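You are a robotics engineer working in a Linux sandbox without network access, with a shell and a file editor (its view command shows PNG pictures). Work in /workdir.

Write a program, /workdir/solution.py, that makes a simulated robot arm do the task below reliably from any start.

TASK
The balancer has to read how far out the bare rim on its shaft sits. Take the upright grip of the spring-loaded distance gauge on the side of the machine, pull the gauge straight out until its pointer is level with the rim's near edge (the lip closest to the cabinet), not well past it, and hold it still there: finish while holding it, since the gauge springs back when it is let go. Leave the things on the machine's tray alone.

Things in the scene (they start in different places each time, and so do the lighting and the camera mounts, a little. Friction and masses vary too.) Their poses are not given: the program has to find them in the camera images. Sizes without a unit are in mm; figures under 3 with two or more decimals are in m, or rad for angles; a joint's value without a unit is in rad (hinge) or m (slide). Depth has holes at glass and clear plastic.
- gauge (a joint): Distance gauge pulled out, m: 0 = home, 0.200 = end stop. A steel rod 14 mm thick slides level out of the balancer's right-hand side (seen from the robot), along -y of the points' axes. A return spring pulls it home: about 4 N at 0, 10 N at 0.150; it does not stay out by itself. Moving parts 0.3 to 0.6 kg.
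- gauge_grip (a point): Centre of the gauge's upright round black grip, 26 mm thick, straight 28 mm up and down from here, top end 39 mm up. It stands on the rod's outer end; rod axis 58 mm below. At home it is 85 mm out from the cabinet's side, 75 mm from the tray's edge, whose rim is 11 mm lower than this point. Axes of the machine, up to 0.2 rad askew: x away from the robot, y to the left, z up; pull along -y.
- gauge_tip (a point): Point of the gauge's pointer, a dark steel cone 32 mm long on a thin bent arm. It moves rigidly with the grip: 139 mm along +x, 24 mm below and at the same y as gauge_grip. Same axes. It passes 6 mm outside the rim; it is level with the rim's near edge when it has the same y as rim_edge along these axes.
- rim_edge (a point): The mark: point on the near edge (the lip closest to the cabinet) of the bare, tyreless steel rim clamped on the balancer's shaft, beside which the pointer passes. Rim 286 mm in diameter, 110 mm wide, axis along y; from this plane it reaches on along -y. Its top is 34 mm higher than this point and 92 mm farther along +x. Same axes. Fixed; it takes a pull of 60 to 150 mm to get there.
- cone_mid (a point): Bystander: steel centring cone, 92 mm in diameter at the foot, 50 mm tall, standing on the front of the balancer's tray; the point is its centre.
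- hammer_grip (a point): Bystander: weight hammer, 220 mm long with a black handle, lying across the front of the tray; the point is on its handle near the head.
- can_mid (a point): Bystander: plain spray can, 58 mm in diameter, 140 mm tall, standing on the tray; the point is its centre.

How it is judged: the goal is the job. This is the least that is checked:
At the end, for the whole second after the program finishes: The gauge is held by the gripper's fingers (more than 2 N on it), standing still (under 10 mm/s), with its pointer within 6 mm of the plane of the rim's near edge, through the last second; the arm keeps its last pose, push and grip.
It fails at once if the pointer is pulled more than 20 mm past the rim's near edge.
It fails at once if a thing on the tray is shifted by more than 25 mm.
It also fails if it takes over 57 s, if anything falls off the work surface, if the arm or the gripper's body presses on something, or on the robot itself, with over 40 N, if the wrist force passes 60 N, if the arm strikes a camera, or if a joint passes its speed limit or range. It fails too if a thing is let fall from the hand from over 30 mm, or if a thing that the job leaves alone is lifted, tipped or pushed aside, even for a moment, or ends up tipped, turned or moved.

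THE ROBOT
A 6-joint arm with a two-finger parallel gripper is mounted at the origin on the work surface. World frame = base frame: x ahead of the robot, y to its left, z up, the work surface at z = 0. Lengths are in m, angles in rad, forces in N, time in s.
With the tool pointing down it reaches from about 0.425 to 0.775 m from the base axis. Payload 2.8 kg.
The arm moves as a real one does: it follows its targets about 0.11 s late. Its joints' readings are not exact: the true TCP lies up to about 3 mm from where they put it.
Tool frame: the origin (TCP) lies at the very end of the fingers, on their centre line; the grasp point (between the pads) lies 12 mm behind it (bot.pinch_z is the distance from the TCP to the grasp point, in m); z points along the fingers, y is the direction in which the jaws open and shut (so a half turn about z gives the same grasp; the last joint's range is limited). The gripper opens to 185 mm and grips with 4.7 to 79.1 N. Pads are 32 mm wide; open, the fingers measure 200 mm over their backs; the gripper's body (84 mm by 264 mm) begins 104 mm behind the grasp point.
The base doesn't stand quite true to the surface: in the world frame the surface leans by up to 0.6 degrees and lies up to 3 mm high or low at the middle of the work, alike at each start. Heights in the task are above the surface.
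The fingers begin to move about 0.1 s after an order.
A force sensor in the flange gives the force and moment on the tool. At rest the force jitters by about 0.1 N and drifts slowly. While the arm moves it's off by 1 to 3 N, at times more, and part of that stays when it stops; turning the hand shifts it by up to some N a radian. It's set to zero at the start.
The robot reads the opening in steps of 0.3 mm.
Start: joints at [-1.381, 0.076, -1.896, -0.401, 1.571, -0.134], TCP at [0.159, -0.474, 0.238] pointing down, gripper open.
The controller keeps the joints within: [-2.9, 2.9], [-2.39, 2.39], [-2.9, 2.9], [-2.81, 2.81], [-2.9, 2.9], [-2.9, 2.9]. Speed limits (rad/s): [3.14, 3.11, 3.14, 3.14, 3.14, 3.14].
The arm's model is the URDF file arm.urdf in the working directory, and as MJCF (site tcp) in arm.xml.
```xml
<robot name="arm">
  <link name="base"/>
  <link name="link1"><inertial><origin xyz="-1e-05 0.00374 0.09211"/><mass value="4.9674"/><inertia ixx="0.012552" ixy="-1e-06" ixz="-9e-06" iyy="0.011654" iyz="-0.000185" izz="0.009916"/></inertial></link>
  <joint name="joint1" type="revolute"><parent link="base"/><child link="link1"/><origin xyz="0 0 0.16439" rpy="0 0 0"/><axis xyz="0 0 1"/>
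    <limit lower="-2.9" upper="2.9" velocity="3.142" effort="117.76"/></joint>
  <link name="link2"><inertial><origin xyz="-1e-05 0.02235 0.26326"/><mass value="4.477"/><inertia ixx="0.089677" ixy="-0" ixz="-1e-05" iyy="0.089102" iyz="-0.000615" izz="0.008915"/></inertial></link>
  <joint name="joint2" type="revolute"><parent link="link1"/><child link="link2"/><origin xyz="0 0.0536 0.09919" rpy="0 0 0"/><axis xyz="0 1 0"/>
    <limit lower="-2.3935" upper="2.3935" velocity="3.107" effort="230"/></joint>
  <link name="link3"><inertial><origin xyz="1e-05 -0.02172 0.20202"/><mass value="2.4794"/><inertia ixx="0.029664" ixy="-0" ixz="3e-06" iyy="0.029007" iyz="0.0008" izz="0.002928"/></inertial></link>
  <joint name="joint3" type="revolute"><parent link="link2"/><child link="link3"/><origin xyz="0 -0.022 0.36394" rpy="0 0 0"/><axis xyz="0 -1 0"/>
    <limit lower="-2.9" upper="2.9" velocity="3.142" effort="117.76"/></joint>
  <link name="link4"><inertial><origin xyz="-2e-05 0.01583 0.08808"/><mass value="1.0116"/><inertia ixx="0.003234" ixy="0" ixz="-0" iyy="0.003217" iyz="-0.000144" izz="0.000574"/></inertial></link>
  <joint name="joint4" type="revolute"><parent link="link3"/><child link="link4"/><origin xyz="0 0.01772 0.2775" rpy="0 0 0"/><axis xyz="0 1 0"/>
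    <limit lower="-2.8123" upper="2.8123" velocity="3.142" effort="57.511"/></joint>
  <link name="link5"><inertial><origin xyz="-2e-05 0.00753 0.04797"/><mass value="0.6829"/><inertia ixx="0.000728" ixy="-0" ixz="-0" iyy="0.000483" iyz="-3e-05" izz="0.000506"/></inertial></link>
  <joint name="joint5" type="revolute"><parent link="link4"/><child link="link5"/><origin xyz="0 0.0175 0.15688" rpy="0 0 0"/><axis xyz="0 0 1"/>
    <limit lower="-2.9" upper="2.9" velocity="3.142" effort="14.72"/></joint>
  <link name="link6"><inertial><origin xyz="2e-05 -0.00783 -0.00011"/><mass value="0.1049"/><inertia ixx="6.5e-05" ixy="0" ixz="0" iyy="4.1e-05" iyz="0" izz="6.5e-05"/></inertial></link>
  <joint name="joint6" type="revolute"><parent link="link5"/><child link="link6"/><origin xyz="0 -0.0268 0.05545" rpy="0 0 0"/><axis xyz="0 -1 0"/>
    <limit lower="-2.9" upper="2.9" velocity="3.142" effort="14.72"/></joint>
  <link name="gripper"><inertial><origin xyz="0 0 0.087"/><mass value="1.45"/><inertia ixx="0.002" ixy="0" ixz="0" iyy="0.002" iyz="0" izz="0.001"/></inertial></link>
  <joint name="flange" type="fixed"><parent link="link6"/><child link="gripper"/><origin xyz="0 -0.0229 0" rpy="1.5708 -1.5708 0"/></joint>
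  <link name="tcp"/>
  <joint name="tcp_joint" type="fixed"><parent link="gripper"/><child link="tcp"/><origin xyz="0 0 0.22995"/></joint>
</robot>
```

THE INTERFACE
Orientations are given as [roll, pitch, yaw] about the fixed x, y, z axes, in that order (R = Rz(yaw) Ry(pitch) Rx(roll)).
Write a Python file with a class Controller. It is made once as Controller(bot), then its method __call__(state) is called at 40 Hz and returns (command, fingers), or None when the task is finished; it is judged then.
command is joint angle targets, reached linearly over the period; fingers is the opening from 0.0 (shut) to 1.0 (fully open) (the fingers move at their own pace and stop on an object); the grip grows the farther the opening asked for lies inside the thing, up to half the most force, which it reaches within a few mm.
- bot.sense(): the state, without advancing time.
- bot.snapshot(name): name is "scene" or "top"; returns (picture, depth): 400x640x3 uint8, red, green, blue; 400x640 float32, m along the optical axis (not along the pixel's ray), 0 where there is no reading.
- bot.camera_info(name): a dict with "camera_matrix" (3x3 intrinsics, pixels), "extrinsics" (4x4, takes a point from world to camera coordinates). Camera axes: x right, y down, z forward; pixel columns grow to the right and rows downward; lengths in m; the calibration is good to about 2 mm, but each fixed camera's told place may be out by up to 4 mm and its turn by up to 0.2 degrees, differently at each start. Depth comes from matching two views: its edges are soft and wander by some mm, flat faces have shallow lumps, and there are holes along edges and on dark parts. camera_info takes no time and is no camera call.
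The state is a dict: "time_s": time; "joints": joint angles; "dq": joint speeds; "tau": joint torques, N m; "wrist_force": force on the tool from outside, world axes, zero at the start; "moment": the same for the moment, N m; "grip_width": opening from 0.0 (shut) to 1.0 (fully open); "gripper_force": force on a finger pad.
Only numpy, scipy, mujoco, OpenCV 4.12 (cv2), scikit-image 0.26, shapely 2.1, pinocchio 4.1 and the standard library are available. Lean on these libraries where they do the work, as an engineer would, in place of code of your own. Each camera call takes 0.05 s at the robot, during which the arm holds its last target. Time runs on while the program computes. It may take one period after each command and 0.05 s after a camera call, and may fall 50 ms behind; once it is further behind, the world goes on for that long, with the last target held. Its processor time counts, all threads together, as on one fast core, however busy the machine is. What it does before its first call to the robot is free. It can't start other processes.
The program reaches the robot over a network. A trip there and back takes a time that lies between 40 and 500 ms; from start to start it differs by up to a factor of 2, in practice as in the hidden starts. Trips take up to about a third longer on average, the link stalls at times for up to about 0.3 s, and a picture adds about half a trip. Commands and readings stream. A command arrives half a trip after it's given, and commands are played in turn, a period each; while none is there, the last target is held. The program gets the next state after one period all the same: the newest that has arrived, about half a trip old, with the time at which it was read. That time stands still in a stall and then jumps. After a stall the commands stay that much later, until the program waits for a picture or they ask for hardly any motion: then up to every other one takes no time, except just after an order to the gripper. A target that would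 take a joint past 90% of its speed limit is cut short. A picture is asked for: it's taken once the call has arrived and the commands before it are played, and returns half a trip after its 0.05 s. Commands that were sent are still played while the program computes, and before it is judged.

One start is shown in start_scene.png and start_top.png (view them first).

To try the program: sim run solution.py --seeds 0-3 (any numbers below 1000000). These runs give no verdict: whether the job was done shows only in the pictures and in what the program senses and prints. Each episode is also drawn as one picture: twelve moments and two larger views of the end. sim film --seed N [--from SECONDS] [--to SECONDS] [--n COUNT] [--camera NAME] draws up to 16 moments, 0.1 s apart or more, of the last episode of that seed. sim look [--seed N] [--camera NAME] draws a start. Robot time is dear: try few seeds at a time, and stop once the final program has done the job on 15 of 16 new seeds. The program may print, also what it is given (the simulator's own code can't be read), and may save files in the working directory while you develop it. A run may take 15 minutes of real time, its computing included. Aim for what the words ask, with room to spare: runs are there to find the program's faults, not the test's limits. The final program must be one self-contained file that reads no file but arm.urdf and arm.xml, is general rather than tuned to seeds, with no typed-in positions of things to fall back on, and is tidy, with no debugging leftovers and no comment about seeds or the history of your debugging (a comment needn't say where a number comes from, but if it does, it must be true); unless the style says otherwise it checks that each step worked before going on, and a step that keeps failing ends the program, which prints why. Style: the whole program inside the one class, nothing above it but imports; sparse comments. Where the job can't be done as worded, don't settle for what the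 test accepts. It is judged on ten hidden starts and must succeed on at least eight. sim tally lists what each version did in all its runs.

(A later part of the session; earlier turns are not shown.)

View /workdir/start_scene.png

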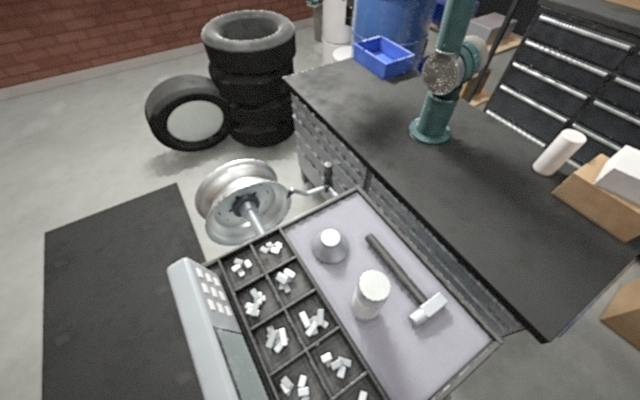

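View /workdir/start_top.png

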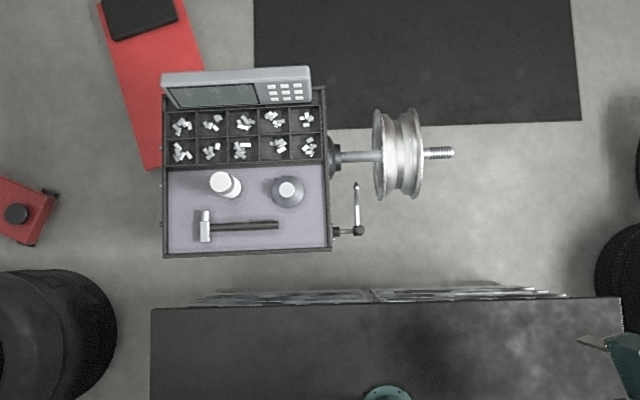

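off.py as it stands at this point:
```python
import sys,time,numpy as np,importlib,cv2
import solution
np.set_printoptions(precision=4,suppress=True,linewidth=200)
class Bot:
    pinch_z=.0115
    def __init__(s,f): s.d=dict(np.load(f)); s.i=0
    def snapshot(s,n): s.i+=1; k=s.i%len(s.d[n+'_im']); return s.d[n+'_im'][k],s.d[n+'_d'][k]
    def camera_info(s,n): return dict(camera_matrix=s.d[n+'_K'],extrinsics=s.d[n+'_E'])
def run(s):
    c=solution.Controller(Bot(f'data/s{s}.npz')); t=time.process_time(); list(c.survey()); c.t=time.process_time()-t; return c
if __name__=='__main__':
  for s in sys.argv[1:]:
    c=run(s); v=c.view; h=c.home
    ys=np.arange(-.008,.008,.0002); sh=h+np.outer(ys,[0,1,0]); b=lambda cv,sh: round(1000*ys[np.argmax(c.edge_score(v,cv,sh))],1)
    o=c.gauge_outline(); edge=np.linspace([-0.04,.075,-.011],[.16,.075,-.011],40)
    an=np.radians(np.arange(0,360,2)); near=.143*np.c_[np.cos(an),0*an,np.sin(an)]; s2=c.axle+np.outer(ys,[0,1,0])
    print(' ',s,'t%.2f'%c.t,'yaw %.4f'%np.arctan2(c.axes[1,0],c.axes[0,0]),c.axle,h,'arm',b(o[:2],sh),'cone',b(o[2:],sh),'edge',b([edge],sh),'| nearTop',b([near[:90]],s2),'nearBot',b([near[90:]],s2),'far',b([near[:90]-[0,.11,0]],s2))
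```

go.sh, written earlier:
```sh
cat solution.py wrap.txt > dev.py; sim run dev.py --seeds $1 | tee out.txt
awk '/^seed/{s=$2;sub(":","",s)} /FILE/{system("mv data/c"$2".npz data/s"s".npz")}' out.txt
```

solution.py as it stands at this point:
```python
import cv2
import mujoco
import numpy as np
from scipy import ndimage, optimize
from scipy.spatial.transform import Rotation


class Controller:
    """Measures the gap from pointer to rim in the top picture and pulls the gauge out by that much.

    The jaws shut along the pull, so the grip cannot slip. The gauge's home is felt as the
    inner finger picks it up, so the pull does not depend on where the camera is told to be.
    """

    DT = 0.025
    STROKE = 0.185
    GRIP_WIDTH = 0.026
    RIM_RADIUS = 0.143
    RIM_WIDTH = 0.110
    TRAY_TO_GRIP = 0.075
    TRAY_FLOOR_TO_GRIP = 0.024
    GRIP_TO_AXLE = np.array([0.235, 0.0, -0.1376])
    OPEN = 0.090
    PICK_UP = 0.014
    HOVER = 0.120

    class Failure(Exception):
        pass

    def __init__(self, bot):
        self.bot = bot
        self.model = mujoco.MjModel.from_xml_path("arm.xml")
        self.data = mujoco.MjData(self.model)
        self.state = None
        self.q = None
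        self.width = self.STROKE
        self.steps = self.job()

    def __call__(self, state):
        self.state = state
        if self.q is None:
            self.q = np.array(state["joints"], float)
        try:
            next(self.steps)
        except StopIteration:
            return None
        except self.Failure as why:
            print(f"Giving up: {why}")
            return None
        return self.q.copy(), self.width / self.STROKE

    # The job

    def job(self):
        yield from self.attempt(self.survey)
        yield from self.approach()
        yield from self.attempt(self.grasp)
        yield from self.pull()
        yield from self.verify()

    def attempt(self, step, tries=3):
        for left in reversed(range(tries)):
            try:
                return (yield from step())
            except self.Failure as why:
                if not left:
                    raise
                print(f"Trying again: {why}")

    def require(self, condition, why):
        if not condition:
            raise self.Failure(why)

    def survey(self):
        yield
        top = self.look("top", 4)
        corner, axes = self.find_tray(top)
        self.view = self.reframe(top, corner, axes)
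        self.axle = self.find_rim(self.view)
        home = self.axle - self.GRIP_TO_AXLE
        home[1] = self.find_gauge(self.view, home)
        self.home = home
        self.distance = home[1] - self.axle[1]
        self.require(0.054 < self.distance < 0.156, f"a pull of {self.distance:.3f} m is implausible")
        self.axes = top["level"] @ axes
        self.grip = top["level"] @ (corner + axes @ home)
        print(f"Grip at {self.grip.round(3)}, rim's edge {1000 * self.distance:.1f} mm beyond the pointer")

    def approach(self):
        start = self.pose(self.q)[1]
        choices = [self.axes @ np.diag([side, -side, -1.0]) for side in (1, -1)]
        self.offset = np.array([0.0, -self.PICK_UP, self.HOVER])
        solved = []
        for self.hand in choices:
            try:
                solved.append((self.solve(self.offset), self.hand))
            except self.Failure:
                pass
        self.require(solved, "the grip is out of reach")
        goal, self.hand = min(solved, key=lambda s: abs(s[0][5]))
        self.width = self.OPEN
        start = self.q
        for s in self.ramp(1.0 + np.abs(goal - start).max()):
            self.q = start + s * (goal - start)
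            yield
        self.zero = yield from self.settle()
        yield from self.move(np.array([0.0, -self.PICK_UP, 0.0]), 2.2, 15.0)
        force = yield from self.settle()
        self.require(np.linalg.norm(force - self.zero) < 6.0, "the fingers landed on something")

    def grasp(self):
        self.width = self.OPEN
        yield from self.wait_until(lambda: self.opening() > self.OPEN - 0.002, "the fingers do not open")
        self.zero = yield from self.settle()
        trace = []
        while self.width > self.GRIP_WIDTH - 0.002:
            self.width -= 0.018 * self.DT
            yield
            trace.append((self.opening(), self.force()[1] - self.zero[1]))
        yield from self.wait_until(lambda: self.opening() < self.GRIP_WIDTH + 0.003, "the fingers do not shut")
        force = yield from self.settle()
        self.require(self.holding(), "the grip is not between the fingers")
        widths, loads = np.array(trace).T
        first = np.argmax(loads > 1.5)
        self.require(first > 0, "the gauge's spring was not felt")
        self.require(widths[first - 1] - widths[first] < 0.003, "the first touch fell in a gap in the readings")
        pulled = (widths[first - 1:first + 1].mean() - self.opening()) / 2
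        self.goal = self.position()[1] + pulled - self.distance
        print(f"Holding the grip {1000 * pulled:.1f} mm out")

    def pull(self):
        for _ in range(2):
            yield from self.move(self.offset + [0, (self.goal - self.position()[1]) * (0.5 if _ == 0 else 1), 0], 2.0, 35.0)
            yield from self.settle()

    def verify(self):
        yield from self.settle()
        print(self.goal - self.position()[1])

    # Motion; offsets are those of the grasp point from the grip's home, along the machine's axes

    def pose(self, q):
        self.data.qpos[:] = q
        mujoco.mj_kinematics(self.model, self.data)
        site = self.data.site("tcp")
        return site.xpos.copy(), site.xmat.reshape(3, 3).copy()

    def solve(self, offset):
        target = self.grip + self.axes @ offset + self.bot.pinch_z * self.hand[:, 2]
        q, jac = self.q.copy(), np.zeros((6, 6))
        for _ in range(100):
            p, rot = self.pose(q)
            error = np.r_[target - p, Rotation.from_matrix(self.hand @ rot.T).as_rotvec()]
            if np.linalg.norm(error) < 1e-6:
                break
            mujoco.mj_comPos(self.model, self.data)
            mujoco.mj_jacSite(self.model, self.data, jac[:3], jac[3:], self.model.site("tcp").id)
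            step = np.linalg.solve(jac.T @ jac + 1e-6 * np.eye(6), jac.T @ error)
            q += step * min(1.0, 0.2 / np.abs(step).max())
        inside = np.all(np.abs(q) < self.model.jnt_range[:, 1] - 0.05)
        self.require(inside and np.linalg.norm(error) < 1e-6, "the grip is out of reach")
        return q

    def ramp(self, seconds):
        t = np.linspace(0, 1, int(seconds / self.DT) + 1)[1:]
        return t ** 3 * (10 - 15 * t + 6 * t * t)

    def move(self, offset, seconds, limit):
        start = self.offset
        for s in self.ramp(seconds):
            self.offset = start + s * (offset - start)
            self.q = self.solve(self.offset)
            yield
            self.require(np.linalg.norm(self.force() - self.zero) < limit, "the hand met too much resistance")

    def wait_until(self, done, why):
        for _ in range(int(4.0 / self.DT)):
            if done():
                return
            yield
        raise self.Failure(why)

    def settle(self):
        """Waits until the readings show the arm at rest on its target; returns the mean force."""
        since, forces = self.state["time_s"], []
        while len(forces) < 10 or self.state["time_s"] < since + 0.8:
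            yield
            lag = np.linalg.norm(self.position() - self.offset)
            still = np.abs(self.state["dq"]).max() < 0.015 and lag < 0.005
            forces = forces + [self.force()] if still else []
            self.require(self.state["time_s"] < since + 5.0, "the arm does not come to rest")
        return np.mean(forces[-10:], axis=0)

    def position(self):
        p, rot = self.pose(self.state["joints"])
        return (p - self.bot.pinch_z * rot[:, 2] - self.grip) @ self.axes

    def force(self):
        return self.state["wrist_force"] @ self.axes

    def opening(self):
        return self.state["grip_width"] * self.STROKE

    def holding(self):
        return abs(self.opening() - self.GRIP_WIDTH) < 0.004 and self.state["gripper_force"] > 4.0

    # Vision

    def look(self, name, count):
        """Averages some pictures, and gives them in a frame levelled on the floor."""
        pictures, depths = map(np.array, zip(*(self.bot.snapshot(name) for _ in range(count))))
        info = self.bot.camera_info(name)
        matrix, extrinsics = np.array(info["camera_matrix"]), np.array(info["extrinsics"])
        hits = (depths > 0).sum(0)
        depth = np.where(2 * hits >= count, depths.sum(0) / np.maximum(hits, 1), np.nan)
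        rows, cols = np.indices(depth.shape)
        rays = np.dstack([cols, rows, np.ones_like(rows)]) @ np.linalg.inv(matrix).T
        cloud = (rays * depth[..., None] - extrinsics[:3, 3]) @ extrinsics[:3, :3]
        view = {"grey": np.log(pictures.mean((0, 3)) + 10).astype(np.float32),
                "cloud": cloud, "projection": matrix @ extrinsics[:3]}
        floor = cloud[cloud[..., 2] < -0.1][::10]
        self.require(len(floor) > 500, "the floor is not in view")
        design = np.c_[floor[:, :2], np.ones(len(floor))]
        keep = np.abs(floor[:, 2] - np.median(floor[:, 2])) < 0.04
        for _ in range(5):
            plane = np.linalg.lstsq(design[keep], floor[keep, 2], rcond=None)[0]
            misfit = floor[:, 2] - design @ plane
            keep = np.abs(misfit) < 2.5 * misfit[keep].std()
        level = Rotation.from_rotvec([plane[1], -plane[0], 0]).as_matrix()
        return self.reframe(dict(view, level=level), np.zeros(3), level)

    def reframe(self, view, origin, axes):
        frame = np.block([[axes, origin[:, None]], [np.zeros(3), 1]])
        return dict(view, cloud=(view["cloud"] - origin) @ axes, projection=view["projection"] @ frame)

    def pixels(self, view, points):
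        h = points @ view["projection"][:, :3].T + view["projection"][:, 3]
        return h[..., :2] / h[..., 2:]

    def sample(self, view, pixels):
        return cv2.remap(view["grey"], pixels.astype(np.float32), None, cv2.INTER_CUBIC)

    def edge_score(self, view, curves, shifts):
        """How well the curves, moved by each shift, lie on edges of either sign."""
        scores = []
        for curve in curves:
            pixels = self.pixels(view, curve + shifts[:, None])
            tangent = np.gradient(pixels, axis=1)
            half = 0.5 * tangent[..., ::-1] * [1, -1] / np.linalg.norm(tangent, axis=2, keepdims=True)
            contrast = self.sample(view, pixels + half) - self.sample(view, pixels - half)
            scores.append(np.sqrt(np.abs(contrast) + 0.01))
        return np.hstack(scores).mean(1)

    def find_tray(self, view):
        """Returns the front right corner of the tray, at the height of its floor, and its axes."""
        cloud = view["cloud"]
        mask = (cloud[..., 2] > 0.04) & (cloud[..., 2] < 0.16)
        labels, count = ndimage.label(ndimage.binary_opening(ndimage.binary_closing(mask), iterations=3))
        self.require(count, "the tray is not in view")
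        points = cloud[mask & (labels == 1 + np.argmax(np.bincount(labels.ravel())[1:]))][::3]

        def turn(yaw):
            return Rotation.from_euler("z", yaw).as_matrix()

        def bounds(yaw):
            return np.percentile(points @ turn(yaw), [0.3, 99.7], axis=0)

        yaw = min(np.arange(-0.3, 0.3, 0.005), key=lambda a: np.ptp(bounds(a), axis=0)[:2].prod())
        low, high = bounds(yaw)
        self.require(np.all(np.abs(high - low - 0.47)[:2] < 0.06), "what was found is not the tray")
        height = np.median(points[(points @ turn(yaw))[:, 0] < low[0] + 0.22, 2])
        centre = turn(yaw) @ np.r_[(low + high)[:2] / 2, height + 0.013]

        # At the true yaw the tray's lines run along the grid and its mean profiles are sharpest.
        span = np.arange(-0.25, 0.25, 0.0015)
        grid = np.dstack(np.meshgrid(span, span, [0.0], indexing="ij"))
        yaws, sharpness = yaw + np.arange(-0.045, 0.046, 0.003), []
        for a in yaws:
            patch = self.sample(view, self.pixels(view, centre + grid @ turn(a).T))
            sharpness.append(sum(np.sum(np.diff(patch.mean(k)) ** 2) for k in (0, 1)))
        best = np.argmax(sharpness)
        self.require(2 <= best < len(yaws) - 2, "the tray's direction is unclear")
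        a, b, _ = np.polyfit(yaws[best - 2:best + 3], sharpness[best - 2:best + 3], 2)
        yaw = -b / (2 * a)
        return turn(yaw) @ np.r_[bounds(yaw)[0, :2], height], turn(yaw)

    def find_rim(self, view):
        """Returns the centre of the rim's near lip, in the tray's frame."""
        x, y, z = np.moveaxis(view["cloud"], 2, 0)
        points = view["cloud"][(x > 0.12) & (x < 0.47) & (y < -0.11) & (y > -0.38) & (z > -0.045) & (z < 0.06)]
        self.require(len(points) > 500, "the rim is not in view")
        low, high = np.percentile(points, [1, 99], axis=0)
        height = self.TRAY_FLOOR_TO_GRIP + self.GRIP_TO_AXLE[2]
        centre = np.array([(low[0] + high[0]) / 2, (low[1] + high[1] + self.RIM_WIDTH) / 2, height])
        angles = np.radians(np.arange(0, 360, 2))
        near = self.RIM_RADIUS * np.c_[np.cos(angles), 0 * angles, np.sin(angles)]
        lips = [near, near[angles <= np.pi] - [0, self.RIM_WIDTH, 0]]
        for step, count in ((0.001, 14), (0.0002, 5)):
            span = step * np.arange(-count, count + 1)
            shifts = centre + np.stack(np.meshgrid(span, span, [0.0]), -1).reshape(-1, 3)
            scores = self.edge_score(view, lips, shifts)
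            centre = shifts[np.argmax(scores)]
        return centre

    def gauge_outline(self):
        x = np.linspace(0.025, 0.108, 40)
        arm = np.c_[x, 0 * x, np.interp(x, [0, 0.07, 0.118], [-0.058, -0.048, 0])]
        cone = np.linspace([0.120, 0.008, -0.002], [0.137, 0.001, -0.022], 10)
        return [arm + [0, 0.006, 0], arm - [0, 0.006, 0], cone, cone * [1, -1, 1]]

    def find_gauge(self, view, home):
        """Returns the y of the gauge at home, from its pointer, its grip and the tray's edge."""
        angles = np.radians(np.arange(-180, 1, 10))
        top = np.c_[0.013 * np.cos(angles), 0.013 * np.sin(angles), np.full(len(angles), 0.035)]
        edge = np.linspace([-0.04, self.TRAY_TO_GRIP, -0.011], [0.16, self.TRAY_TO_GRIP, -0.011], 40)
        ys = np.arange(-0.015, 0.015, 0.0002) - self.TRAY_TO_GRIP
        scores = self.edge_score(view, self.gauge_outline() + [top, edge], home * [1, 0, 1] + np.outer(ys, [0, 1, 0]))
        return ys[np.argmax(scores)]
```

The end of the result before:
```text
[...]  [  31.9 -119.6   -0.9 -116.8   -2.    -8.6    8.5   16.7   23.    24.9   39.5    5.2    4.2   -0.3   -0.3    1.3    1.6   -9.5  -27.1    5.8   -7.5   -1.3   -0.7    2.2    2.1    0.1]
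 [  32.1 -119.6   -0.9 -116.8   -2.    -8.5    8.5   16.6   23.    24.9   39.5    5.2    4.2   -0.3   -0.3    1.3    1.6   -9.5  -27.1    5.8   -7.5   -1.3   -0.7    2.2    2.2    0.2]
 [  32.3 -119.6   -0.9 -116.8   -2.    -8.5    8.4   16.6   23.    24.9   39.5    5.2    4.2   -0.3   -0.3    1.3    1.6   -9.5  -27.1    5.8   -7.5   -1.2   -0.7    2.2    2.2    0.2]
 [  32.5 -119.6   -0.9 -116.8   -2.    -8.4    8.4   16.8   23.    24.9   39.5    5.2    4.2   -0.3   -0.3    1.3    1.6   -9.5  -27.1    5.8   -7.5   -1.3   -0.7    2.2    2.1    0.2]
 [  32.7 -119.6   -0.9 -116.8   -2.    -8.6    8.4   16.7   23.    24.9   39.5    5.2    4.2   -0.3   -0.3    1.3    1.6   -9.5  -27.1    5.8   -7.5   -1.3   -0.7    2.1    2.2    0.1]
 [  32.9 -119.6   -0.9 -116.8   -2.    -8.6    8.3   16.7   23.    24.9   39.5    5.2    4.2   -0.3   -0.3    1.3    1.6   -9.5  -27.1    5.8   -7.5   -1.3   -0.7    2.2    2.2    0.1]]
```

```bash
cd /workdir; cat > chk.py <<'E'
from off import *
out=[]
for s in sys.argv[1:]:
    c=run(s); d=c.bot.d; row=[]
    for t in 'ge':
        v=dict(c.view,grey=np.log(d[t+'top_im'].mean((0,3))+10).astype(np.float32))
        exp=c.axle[1]+d[t+'pos'][1]-d['goal']
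        ys=np.arange(-.02,.02,.0002); sh=c.home*[1,0,1]+np.outer(ys+exp,[0,1,0]); o=c.gauge_outline()
        res=[]
        for cv in ([a[16:] for a in o[:2]],o[2:],[a[16:] for a in o[:2]]+o[2:]):
            sc=c.edge_score(v,cv,sh); res.append('%5.1f (%.2f/%.2f)'%(1000*ys[np.argmax(sc)],sc.max(),sc[abs(ys-ys[np.argmax(sc)])>.004].max()))
        print('   ',s,t,'exp rel rim %.1f'%(1000*(exp-c.axle[1])),res)
    x,y=np.meshgrid(np.arange(.27,-.0,-.0005),np.arange(.08,-.08,-.0005),indexing='ij')
    z=np.interp(x,[0,.07,.118,.139],[-.058,-.048,0,-.024]); k=x>.143; z[k]=-.1376+np.sqrt(.143**2-(x[k]-.235)**2)
    P=np.stack([x,y,z],-1)+[c.home[0],c.axle[1],c.home[2]]
    r=cv2.remap(d['etop_im'].mean(0).astype(np.uint8),c.pixels(c.view,P).astype(np.float32),None,cv2.INTER_CUBIC)[...,::-1].copy(); r[::6,160]=(0,0,255)
    cv2.putText(r,s,(5,20),0,.7,(0,255,255),2); out.append(r)
while len(out)%4 and len(out)>4: out.append(0*out[0])
cv2.imwrite('a.png',np.vstack([np.hstack(out[i:i+4]) for i in range(0,len(out),4)]))
E
python3 chk.py 4
```

View /workdir/a.png

```text
Grip at [0.495 0.064 0.112], rim's edge 116.3 mm beyond the pointer
    4 g exp rel rim 103.1 ['  0.6 (0.59/0.38)', '  0.4 (0.74/0.59)', '  0.6 (0.63/0.39)']
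    4 e exp rel rim 0.0 ['  1.2 (0.48/0.35)', ' -1.0 (0.54/0.41)', '  0.6 (0.47/0.35)']
```

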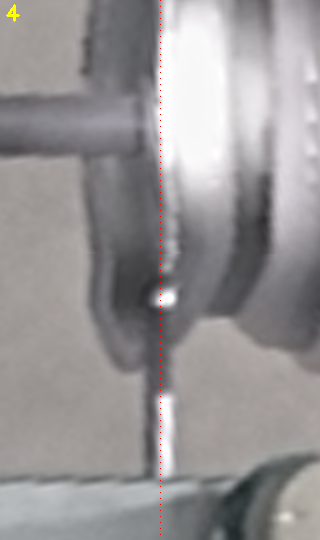

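```bash
cd /workdir; cat > ed.py <<'E'
s=open('solution.py').read()
a=s.index('    def approach(self):'); b=s.index('    # Motion;')
s=s[:a]+'''    def approach(self):
        # The hand stands a little outboard, so that shutting it lifts the gauge off its home stop.
        self.hand = self.axes @ np.diag([-1.0, 1.0, -1.0])
        if self.hand[0, 1] * self.q[0] < 0:
            pass
        self.offset = np.array([0.0, -self.PICK_UP, self.HOVER])
        start, goal = self.q, self.solve(self.offset)
        self.width = self.OPEN
        for s in self.ramp(1.0 + np.abs(goal - start).max()):
            self.q = start + s * (goal - start)
            yield
        self.zero = yield from self.settle()
        self.require(abs(self.opening() - self.OPEN) < 0.004, "the fingers did not take up their opening")
        yield from self.move([0.0, 0.0, -self.HOVER], 2.2, 15.0)

    def grasp(self):
        self.width = self.OPEN
        yield from self.wait_until(lambda: self.opening() > self.OPEN - 0.002, "the fingers do not open")
        rest = yield from self.settle()
        self.require(np.linalg.norm(rest - self.zero) < 8.0, "the fingers have landed on something")
        centre, trace = self.position()[1], []
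        for self.width in np.linspace(self.OPEN, self.PINCH, int(4.5 / self.DT)):
            yield
            trace.append((self.opening(), self.force()[1] - rest[1]))
            self.require(np.linalg.norm(self.force() - rest) < 15.0, "the fingers met something rigid")
        for _ in self.wait_until(lambda: self.opening() < self.GRIP_WIDTH + 0.002, "the fingers do not shut"):
            yield
            trace.append((self.opening(), self.force()[1] - rest[1]))
        yield from self.settle()
        self.require(self.holding(1.0), "the grip is not between the fingers")
        widths, loads = np.array(trace).T
        touch = np.flatnonzero(loads < 1.5)[-1]
        self.require(touch < len(trace) - 1, "the gauge's spring was not felt")
        before, after = widths[touch:touch + 2]
        self.require(before - after < 0.005, "the first touch fell in a gap in the readings")
        home = centre + ((before + after) / 2 - self.GRIP_WIDTH) / 2
        self.goal = home - self.distance
        print(f"Holding the grip; its home was felt {1000 * home:+.1f} mm from where it was seen")

    def pull(self):
        # Joint friction leaves the arm a little short of its target, so the rest is made up in steps.
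        for _ in range(5):
            left = self.goal - self.position()[1]
            if abs(left) < 0.0008:
                return
            yield from self.move([0.0, left, 0.0], 0.5 + abs(left) / 0.05, 45.0)
            yield from self.settle()
            self.require(self.holding(1.0), "the grip was lost")
        self.require(abs(self.goal - self.position()[1]) < 0.002, "the arm does not reach the mark")

    def hold(self):
        self.width = self.SQUEEZE
        yield from self.settle()
        self.require(self.holding(10.0), "the grip is not held firmly")

    def verify(self):
        yield
        short = self.find_pointer()
        self.require(abs(short) < 0.004, f"the pointer seems to be {1000 * short:+.1f} mm short of the edge")
        print(f"Done: by the top camera the pointer is {1000 * short:+.1f} mm short of the rim's near edge")

'''+s[b:]
s=s.replace('''        if self.hand[0, 1] * self.q[0] < 0:
            pass
''','').replace("np.diag([-1.0, 1.0, -1.0])","np.diag([1.0, -1.0, -1.0])")
s=s.replace('''        yield from self.verify()
''','''        yield from self.hold()
        yield from self.attempt(self.verify)
''')
s=s.replace('''    OPEN = 0.090
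    PICK_UP = 0.014
''','''    OPEN = 0.110
    PINCH = 0.0254  # a light hold while pulling keeps the side load on the rod small
    SQUEEZE = 0.023
    PICK_UP = 0.020
''')
s=s.replace('''    def move(self, offset, seconds, limit):
        start = self.offset
        for s in self.ramp(seconds):
            self.offset = start + s * (offset - start)
''','''    def move(self, shift, seconds, limit):
        start = self.offset
        for s in self.ramp(seconds):
            self.offset = start + s * np.array(shift)
''')
s=s.replace("since + 0.8","since + 1.2").replace("lag < 0.005","lag < 0.008")
s=s.replace('''    def holding(self):
        return abs(self.opening() - self.GRIP_WIDTH) < 0.004 and self.state["gripper_force"] > 4.0''','''    def holding(self, force):
        return abs(self.opening() - self.GRIP_WIDTH) < 0.003 and self.state["gripper_force"] > force''')
s=s.replace('''            centre = shifts[np.argmax(scores)]
        return centre''','''            centre = shifts[np.argmax(scores)]
        self.require(scores.max() > 0.25, "the rim's lips do not show in the picture")
        return centre''')
a=s.index('    def gauge_outline')
s=s[:a]+'''    def pointer_outline(self, start):
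        """Edges of the pointer's arm, from x = start on, and of its cone, measured from the grip."""
        x = np.arange(start, 0.108, 0.002)
        arm = np.c_[x, 0 * x, np.interp(x, [0, 0.07, 0.118], [-0.058, -0.048, 0])]
        cone = np.linspace([0.120, 0.008, -0.002], [0.137, 0.001, -0.022], 10)
        return [arm + [0, 0.006, 0], arm - [0, 0.006, 0], cone, cone * [1, -1, 1]]

    def slide(self, view, curves, origin, what):
        """Returns the shift along y from origin that lays the curves on edges."""
        ys = np.arange(-0.015, 0.015, 0.0002)
        scores = self.edge_score(view, curves, origin + np.outer(ys, [0, 1, 0]))
        best = np.argmax(scores)
        self.require(scores[best] > 0.2 and 0 < best < len(ys) - 1, f"{what} does not show in the picture")
        return ys[best]

    def find_gauge(self):
        """Returns the centre of the grip at home, in the tray's frame."""
        guess = self.axle - self.GRIP_TO_AXLE
        guess[1] = -self.TRAY_TO_GRIP
        angles = np.radians(np.arange(-180, 1, 10))
        top = np.c_[0.013 * np.cos(angles), 0.013 * np.sin(angles), np.full(len(angles), 0.035)]
        return guess + [0, self.slide(self.view, self.pointer_outline(0.025) + [top], guess, "the gauge"), 0]

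    def find_pointer(self):
        """Returns how far the pointer is short of the edge. Taking away the first picture hides the rim."""
        grey = self.greyscale([self.bot.snapshot("top")[0] for _ in range(2)])
        change = dict(self.view, grey=grey - self.view["grey"])
        return self.slide(change, self.pointer_outline(0.055), self.axle - self.GRIP_TO_AXLE, "the pointer")
'''
s=s.replace('''        home = self.axle - self.GRIP_TO_AXLE
        home[1] = self.find_gauge(self.view, home)
        self.home = home
''','''        home = self.find_gauge()
''')
s=s.replace('''view = {"grey": np.log(pictures.mean((0, 3)) + 10).astype(np.float32),
                "cloud": cloud, "projection": matrix @ extrinsics[:3]}''','''view = {"grey": self.greyscale(pictures), "cloud": cloud, "projection": matrix @ extrinsics[:3]}''')
s=s.replace('''    def reframe(''','''    def greyscale(self, pictures):
        return np.log(np.mean(pictures, (0, 3)) + 10).astype(np.float32)

    def reframe(''')
open('solution.py','w').write(s)
E
python3 ed.py
cat > chk.py <<'E'
from off import *
out=[]
for s in sys.argv[1:]:
    c=run(s); d=c.bot.d; c.home=c.find_gauge()
    def f(v,cv,o):
        ys=np.arange(-.015,.015,.0002); sc=c.edge_score(v,cv,o+np.outer(ys,[0,1,0])); y=ys[np.argmax(sc)]
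        return '%5.1f (%.2f/%.2f)'%(1000*y,sc.max(),sc[abs(ys-y)>.004].max())
    an=np.radians(np.arange(0,360,2)); near=.143*np.c_[np.cos(an),0*an,np.sin(an)]; far=near[:90]-[0,.11,0]
    print('  ',s,'yaw %.3f'%np.arctan2(c.axes[1,0],c.axes[0,0]),'home',c.home,f(c.view,c.pointer_outline(.025),c.home),'rim',[f(c.view,k,c.axle) for k in ([near,far],[near[:90]],[near[90:]],[far])])
    if 'log' not in d: continue
    for t in 'ge':
        g=c.greyscale(d[t+'top_im']); o=c.axle-c.GRIP_TO_AXLE+[0,d[t+'pos'][1]-d['goal'],0]
        print('     ',t,'kin %.1f'%(1000*(d[t+'pos'][1]-d['goal'])),'vis-kin raw',f(dict(c.view,grey=g),c.pointer_outline(.055),o),'diff',f(dict(c.view,grey=g-c.view['grey']),c.pointer_outline(.055),o))
    x,y=np.meshgrid(np.arange(.27,-.0,-.0005),np.arange(.08,-.14,-.0005),indexing='ij')
    z=np.interp(x,[0,.07,.118,.139],[-.058,-.048,0,-.024]); k=x>.143; z[k]=-.1376+np.sqrt(.143**2-(x[k]-.235)**2)
    P=np.stack([x,y,z],-1)+[c.home[0],c.axle[1],c.home[2]]
    r=cv2.remap(d['etop_im'].mean(0).astype(np.uint8),c.pixels(c.view,P).astype(np.float32),None,cv2.INTER_CUBIC)[...,::-1].copy(); r[::6,160]=(0,0,255); r[::6,380]=(0,0,255)
    cv2.putText(r,s,(5,20),0,.7,(0,255,255),2); out.append(r)
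while len(out)%4 and len(out)>4: out.append(0*out[0])
cv2.imwrite('a.png',np.vstack([np.hstack(out[i:i+4]) for i in range(0,len(out),4)]))
E
python3 chk.py 0 1 2 3 4 | grep -v Grip; sh go.sh 1; sh go.sh 5-7; python3 chk.py 1 5 6 7 | grep -v Grip
```

View /workdir/a.png

```text
   0 yaw -0.198 home [ 0.0492 -0.0696  0.024 ]   0.0 (0.54/0.37) rim ['  0.0 (0.44/0.30)', '  0.0 (0.43/0.35)', ' -1.0 (0.48/0.34)', '  0.8 (0.43/0.40)']
   1 yaw 0.179 home [ 0.0492 -0.074   0.024 ]   0.0 (0.47/0.44) rim ['  0.0 (0.45/0.30)', '  0.4 (0.49/0.38)', '  0.2 (0.38/0.31)', ' -0.6 (0.49/0.30)']
   2 yaw -0.166 home [ 0.0493 -0.0734  0.024 ]   0.0 (0.62/0.39) rim ['  0.0 (0.49/0.34)', ' -0.6 (0.43/0.34)', ' -0.6 (0.57/0.36)', '  1.0 (0.51/0.46)']
   3 yaw 0.031 home [ 0.0497 -0.0698  0.024 ]   0.0 (0.66/0.43) rim ['  0.0 (0.51/0.34)', '  0.4 (0.47/0.34)', ' -0.8 (0.62/0.39)', '  0.8 (0.46/0.37)']
   4 yaw -0.172 home [ 0.0466 -0.0718  0.024 ]  -0.2 (0.60/0.41) rim ['  0.0 (0.47/0.32)', '  0.4 (0.46/0.39)', ' -0.8 (0.47/0.31)', '  0.4 (0.49/0.43)']
      g kin 103.1 vis-kin raw   0.4 (0.63/0.39) diff  13.0 (0.64/0.62)
      e kin 0.0 vis-kin raw   0.8 (0.48/0.36) diff   1.2 (0.51/0.35)
seed 1: ran (26.29 s, 0.23 s of it while the program computed)
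  peaks (forces smoothed over 0.04 s; joint_speed as a share of its limit): {'wrist_N': 21.63, 'joint_speed': 0.34}
  printed:
    Grip at [0.573 0.071 0.114], rim's edge 108.3 mm beyond the pointer
    Holding the grip; its home was felt -2.7 mm from where it was seen
    Trying again: the pointer seems to be +4.6 mm short of the edge
    Trying again: the pointer seems to be +4.6 mm short of the edge
    Giving up: the pointer seems to be +4.6 mm short of the edge
    FILE 1475232
seed 1 drawn, picture: /workdir/pics/film_7_1.png
1 run
seed 5: ran (25.63 s, 0.39 s of it while the program computed)
  peaks (forces smoothed over 0.04 s; joint_speed as a share of its limit): {'wrist_N': 21.92, 'joint_speed': 0.35}
  printed:
    Grip at [0.51  0.092 0.118], rim's edge 113.7 mm beyond the pointer
    Holding the grip; its home was felt +0.1 mm from where it was seen
    Done: by the top camera the pointer is +2.4 mm short of the rim's near edge
    FILE 1645680
seed 6: ran (26.62 s, 0.38 s of it while the program computed)
  peaks (forces smoothed over 0.04 s; joint_speed as a share of its limit): {'wrist_N': 16.14, 'joint_speed': 0.33}
  printed:
    Grip at [0.502 0.01  0.117], rim's edge 93.1 mm beyond the pointer
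    Holding the grip; its home was felt -0.6 mm from where it was seen
    Done: by the top camera the pointer is +0.0 mm short of the rim's near edge
    FILE 1489724
seed 7: ran (26.31 s, 0.19 s of it while the program computed)
  peaks (forces smoothed over 0.04 s; joint_speed as a share of its limit): {'wrist_N': 21.14, 'joint_speed': 0.35}
  printed:
    Grip at [0.492 0.111 0.115], rim's edge 72.1 mm beyond the pointer
    Holding the grip; its home was felt +0.6 mm from where it was seen
    Done: by the top camera the pointer is +0.4 mm short of the rim's near edge
    FILE 1735231
seed 5 drawn, picture: /workdir/pics/film_10_5.png
seed 6 drawn, picture: /workdir/pics/film_10_6.png
seed 7 drawn, picture: /workdir/pics/film_10_7.png
3 run
   1 yaw 0.179 home [ 0.0486 -0.0742  0.024 ]   0.0 (0.47/0.44) rim ['  0.0 (0.45/0.30)', '  0.2 (0.50/0.38)', '  0.2 (0.38/0.31)', ' -0.6 (0.48/0.30)']
      g kin 91.4 vis-kin raw  -0.6 (0.45/0.42) diff   4.2 (0.47/0.44)
      e kin -0.0 vis-kin raw  -0.8 (0.39/0.38) diff   4.8 (0.42/0.40)
   5 yaw -0.088 home [ 0.0496 -0.0728  0.024 ]   0.0 (0.58/0.36) rim ['  0.0 (0.43/0.28)', '  0.8 (0.44/0.33)', ' -0.6 (0.45/0.29)', '  0.0 (0.40/0.31)']
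      g kin 93.9 vis-kin raw   0.8 (0.67/0.42) diff   0.6 (0.66/0.51)
      e kin -0.0 vis-kin raw   2.8 (0.56/0.48) diff   2.2 (0.58/0.42)
   6 yaw -0.051 home [ 0.0507 -0.0696  0.024 ]   0.0 (0.53/0.38) rim ['  0.0 (0.46/0.29)', '  0.8 (0.39/0.33)', ' -0.4 (0.51/0.32)', ' -0.2 (0.49/0.36)']
      g kin 74.1 vis-kin raw  -0.6 (0.56/0.36) diff   0.2 (0.56/0.49)
      e kin 0.1 vis-kin raw  -0.2 (0.45/0.36) diff   0.0 (0.47/0.36)
   7 yaw -0.110 home [ 0.0486 -0.0738  0.024 ]   0.0 (0.59/0.40) rim ['  0.0 (0.48/0.31)', ' -0.4 (0.46/0.38)', ' -0.2 (0.54/0.33)', '  0.4 (0.43/0.37)']
      g kin 51.6 vis-kin raw   0.2 (0.63/0.39) diff   0.2 (0.63/0.51)
      e kin 0.0 vis-kin raw   0.8 (0.53/0.42) diff   0.6 (0.55/0.37)
```

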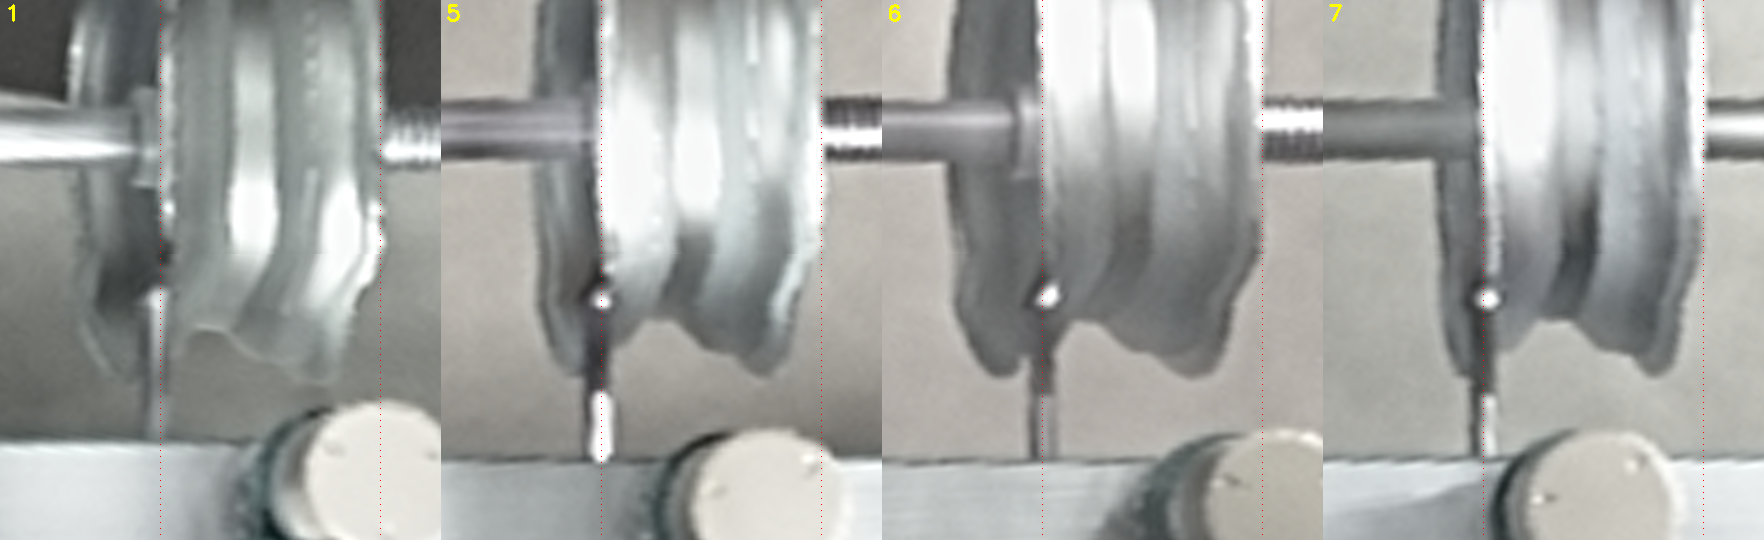

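```bash
cd /workdir; cat > det.py <<'E'
from off import *
from scipy import ndimage as ni
import io,contextlib
rows=[]
ys=np.arange(-.03,.0301,.00025)
def strip(c,g,o,x0,x1=.126):
    x,y=np.meshgrid(np.arange(x0,x1,.001),ys,indexing='ij'); z=np.interp(x,[0,.07,.118,.139],[-.058,-.048,0,-.024])
    return c.sample(dict(c.view,grey=g),c.pixels(c.view,np.stack([x,y,z],-1)+o))
def rep(sc):
    sc=np.where(abs(ys)<.012,sc,0); y=ys[np.argmax(sc)]; return '%5.1f (%.2f)'%(1000*y,sc[abs(ys-y)>.004].max()/sc.max())
def dets(S):
    bg=np.median(S,axis=1,keepdims=True); m=np.tanh(abs(S-bg)/.12).mean(0)
    box=ni.uniform_filter1d(m,53)
    G=abs(ni.gaussian_filter1d(S,3,axis=1,order=1))*11
    pair=((np.roll(G,24,1)*np.roll(G,-24,1))**.25).mean(0)
    en=ni.uniform_filter1d(np.tanh(G/.1).mean(0),65)
    return 'box',rep(box),'pair',rep(pair),'energy',rep(en)
for s in sys.argv[1:]:
    with contextlib.redirect_stdout(io.StringIO()): c=run(s)
    d=c.bot.d; h=c.find_gauge(); g0=c.view['grey']; ims=[strip(c,g0,h,.03)]
    print(s,'home',*dets(ims[0]))
    if 'log' in d:
      for t in 'ge':
        g=c.greyscale(d[t+'top_im']); o=c.axle-c.GRIP_TO_AXLE+[0,d[t+'pos'][1]-d['goal'],0]
        print('  ',t,' raw',*dets(strip(c,g,o,.06)),*(('   diff',)+dets(strip(c,g-g0,o,.06)) if t=='e' else ()))
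        ims.append(strip(c,g,o,.03))
      ims.append(strip(c,g-g0,o,.03))
      r=[]
      for S in ims:
        I=cv2.cvtColor(np.clip(128+(S-np.median(S))*200,0,255).astype(np.uint8)[::-1],8); I=cv2.resize(I,None,fx=1,fy=2); I[::5,120]=(0,0,255); r.append(I)
      rows.append(np.hstack(r))
cv2.imwrite('a.png',np.vstack(rows))
E
python3 det.py 0 1 2 3 4 5 6 7
```

View /workdir/a.png

```text
0 home box   0.5 (0.82) pair   0.0 (0.62) energy   0.8 (0.88)
1 home box   2.5 (0.90) pair  -0.2 (0.95) energy   0.5 (0.97)
   g  raw box   0.8 (0.92) pair  -0.2 (0.80) energy   0.0 (0.94)
   e  raw box   5.3 (0.93) pair   4.8 (0.95) energy   3.8 (0.95)    diff box   4.5 (0.88) pair   4.5 (0.88) energy   4.8 (0.95)
2 home box   0.3 (0.84) pair   0.0 (0.54) energy   0.3 (0.89)
3 home box   0.5 (0.84) pair   0.3 (0.58) energy   0.3 (0.89)
4 home box   0.0 (0.84) pair   0.0 (0.64) energy   0.0 (0.90)
   g  raw box   0.8 (0.83) pair   0.5 (0.58) energy   0.8 (0.88)
   e  raw box   2.5 (0.89) pair   0.8 (0.71) energy   1.0 (0.91)    diff box   1.5 (0.87) pair   1.5 (0.72) energy   2.3 (0.91)
5 home box   2.0 (0.91) pair  -0.2 (0.50) energy   0.0 (0.94)
   g  raw box   1.5 (0.87) pair   1.3 (0.57) energy   1.8 (0.92)
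   e  raw box   3.0 (0.88) pair   2.3 (0.62) energy   2.8 (0.93)    diff box   2.8 (0.85) pair   2.5 (0.65) energy   2.8 (0.91)
6 home box   0.5 (0.86) pair   0.0 (0.68) energy   1.5 (0.93)
   g  raw box   0.0 (0.85) pair  -0.5 (0.56) energy   0.3 (0.91)
   e  raw box   0.8 (0.92) pair  -0.7 (0.65) energy  -1.0 (0.95)    diff box  -0.2 (0.86) pair  -0.5 (0.68) energy   0.3 (0.92)
7 home box   0.3 (0.83) pair   0.0 (0.58) energy   0.3 (0.89)
   g  raw box   0.5 (0.83) pair   0.5 (0.51) energy   0.8 (0.90)
   e  raw box   1.3 (0.94) pair   0.0 (0.71) energy   0.8 (0.92)    diff box   1.0 (0.85) pair   0.0 (0.70) energy   0.8 (0.88)
```

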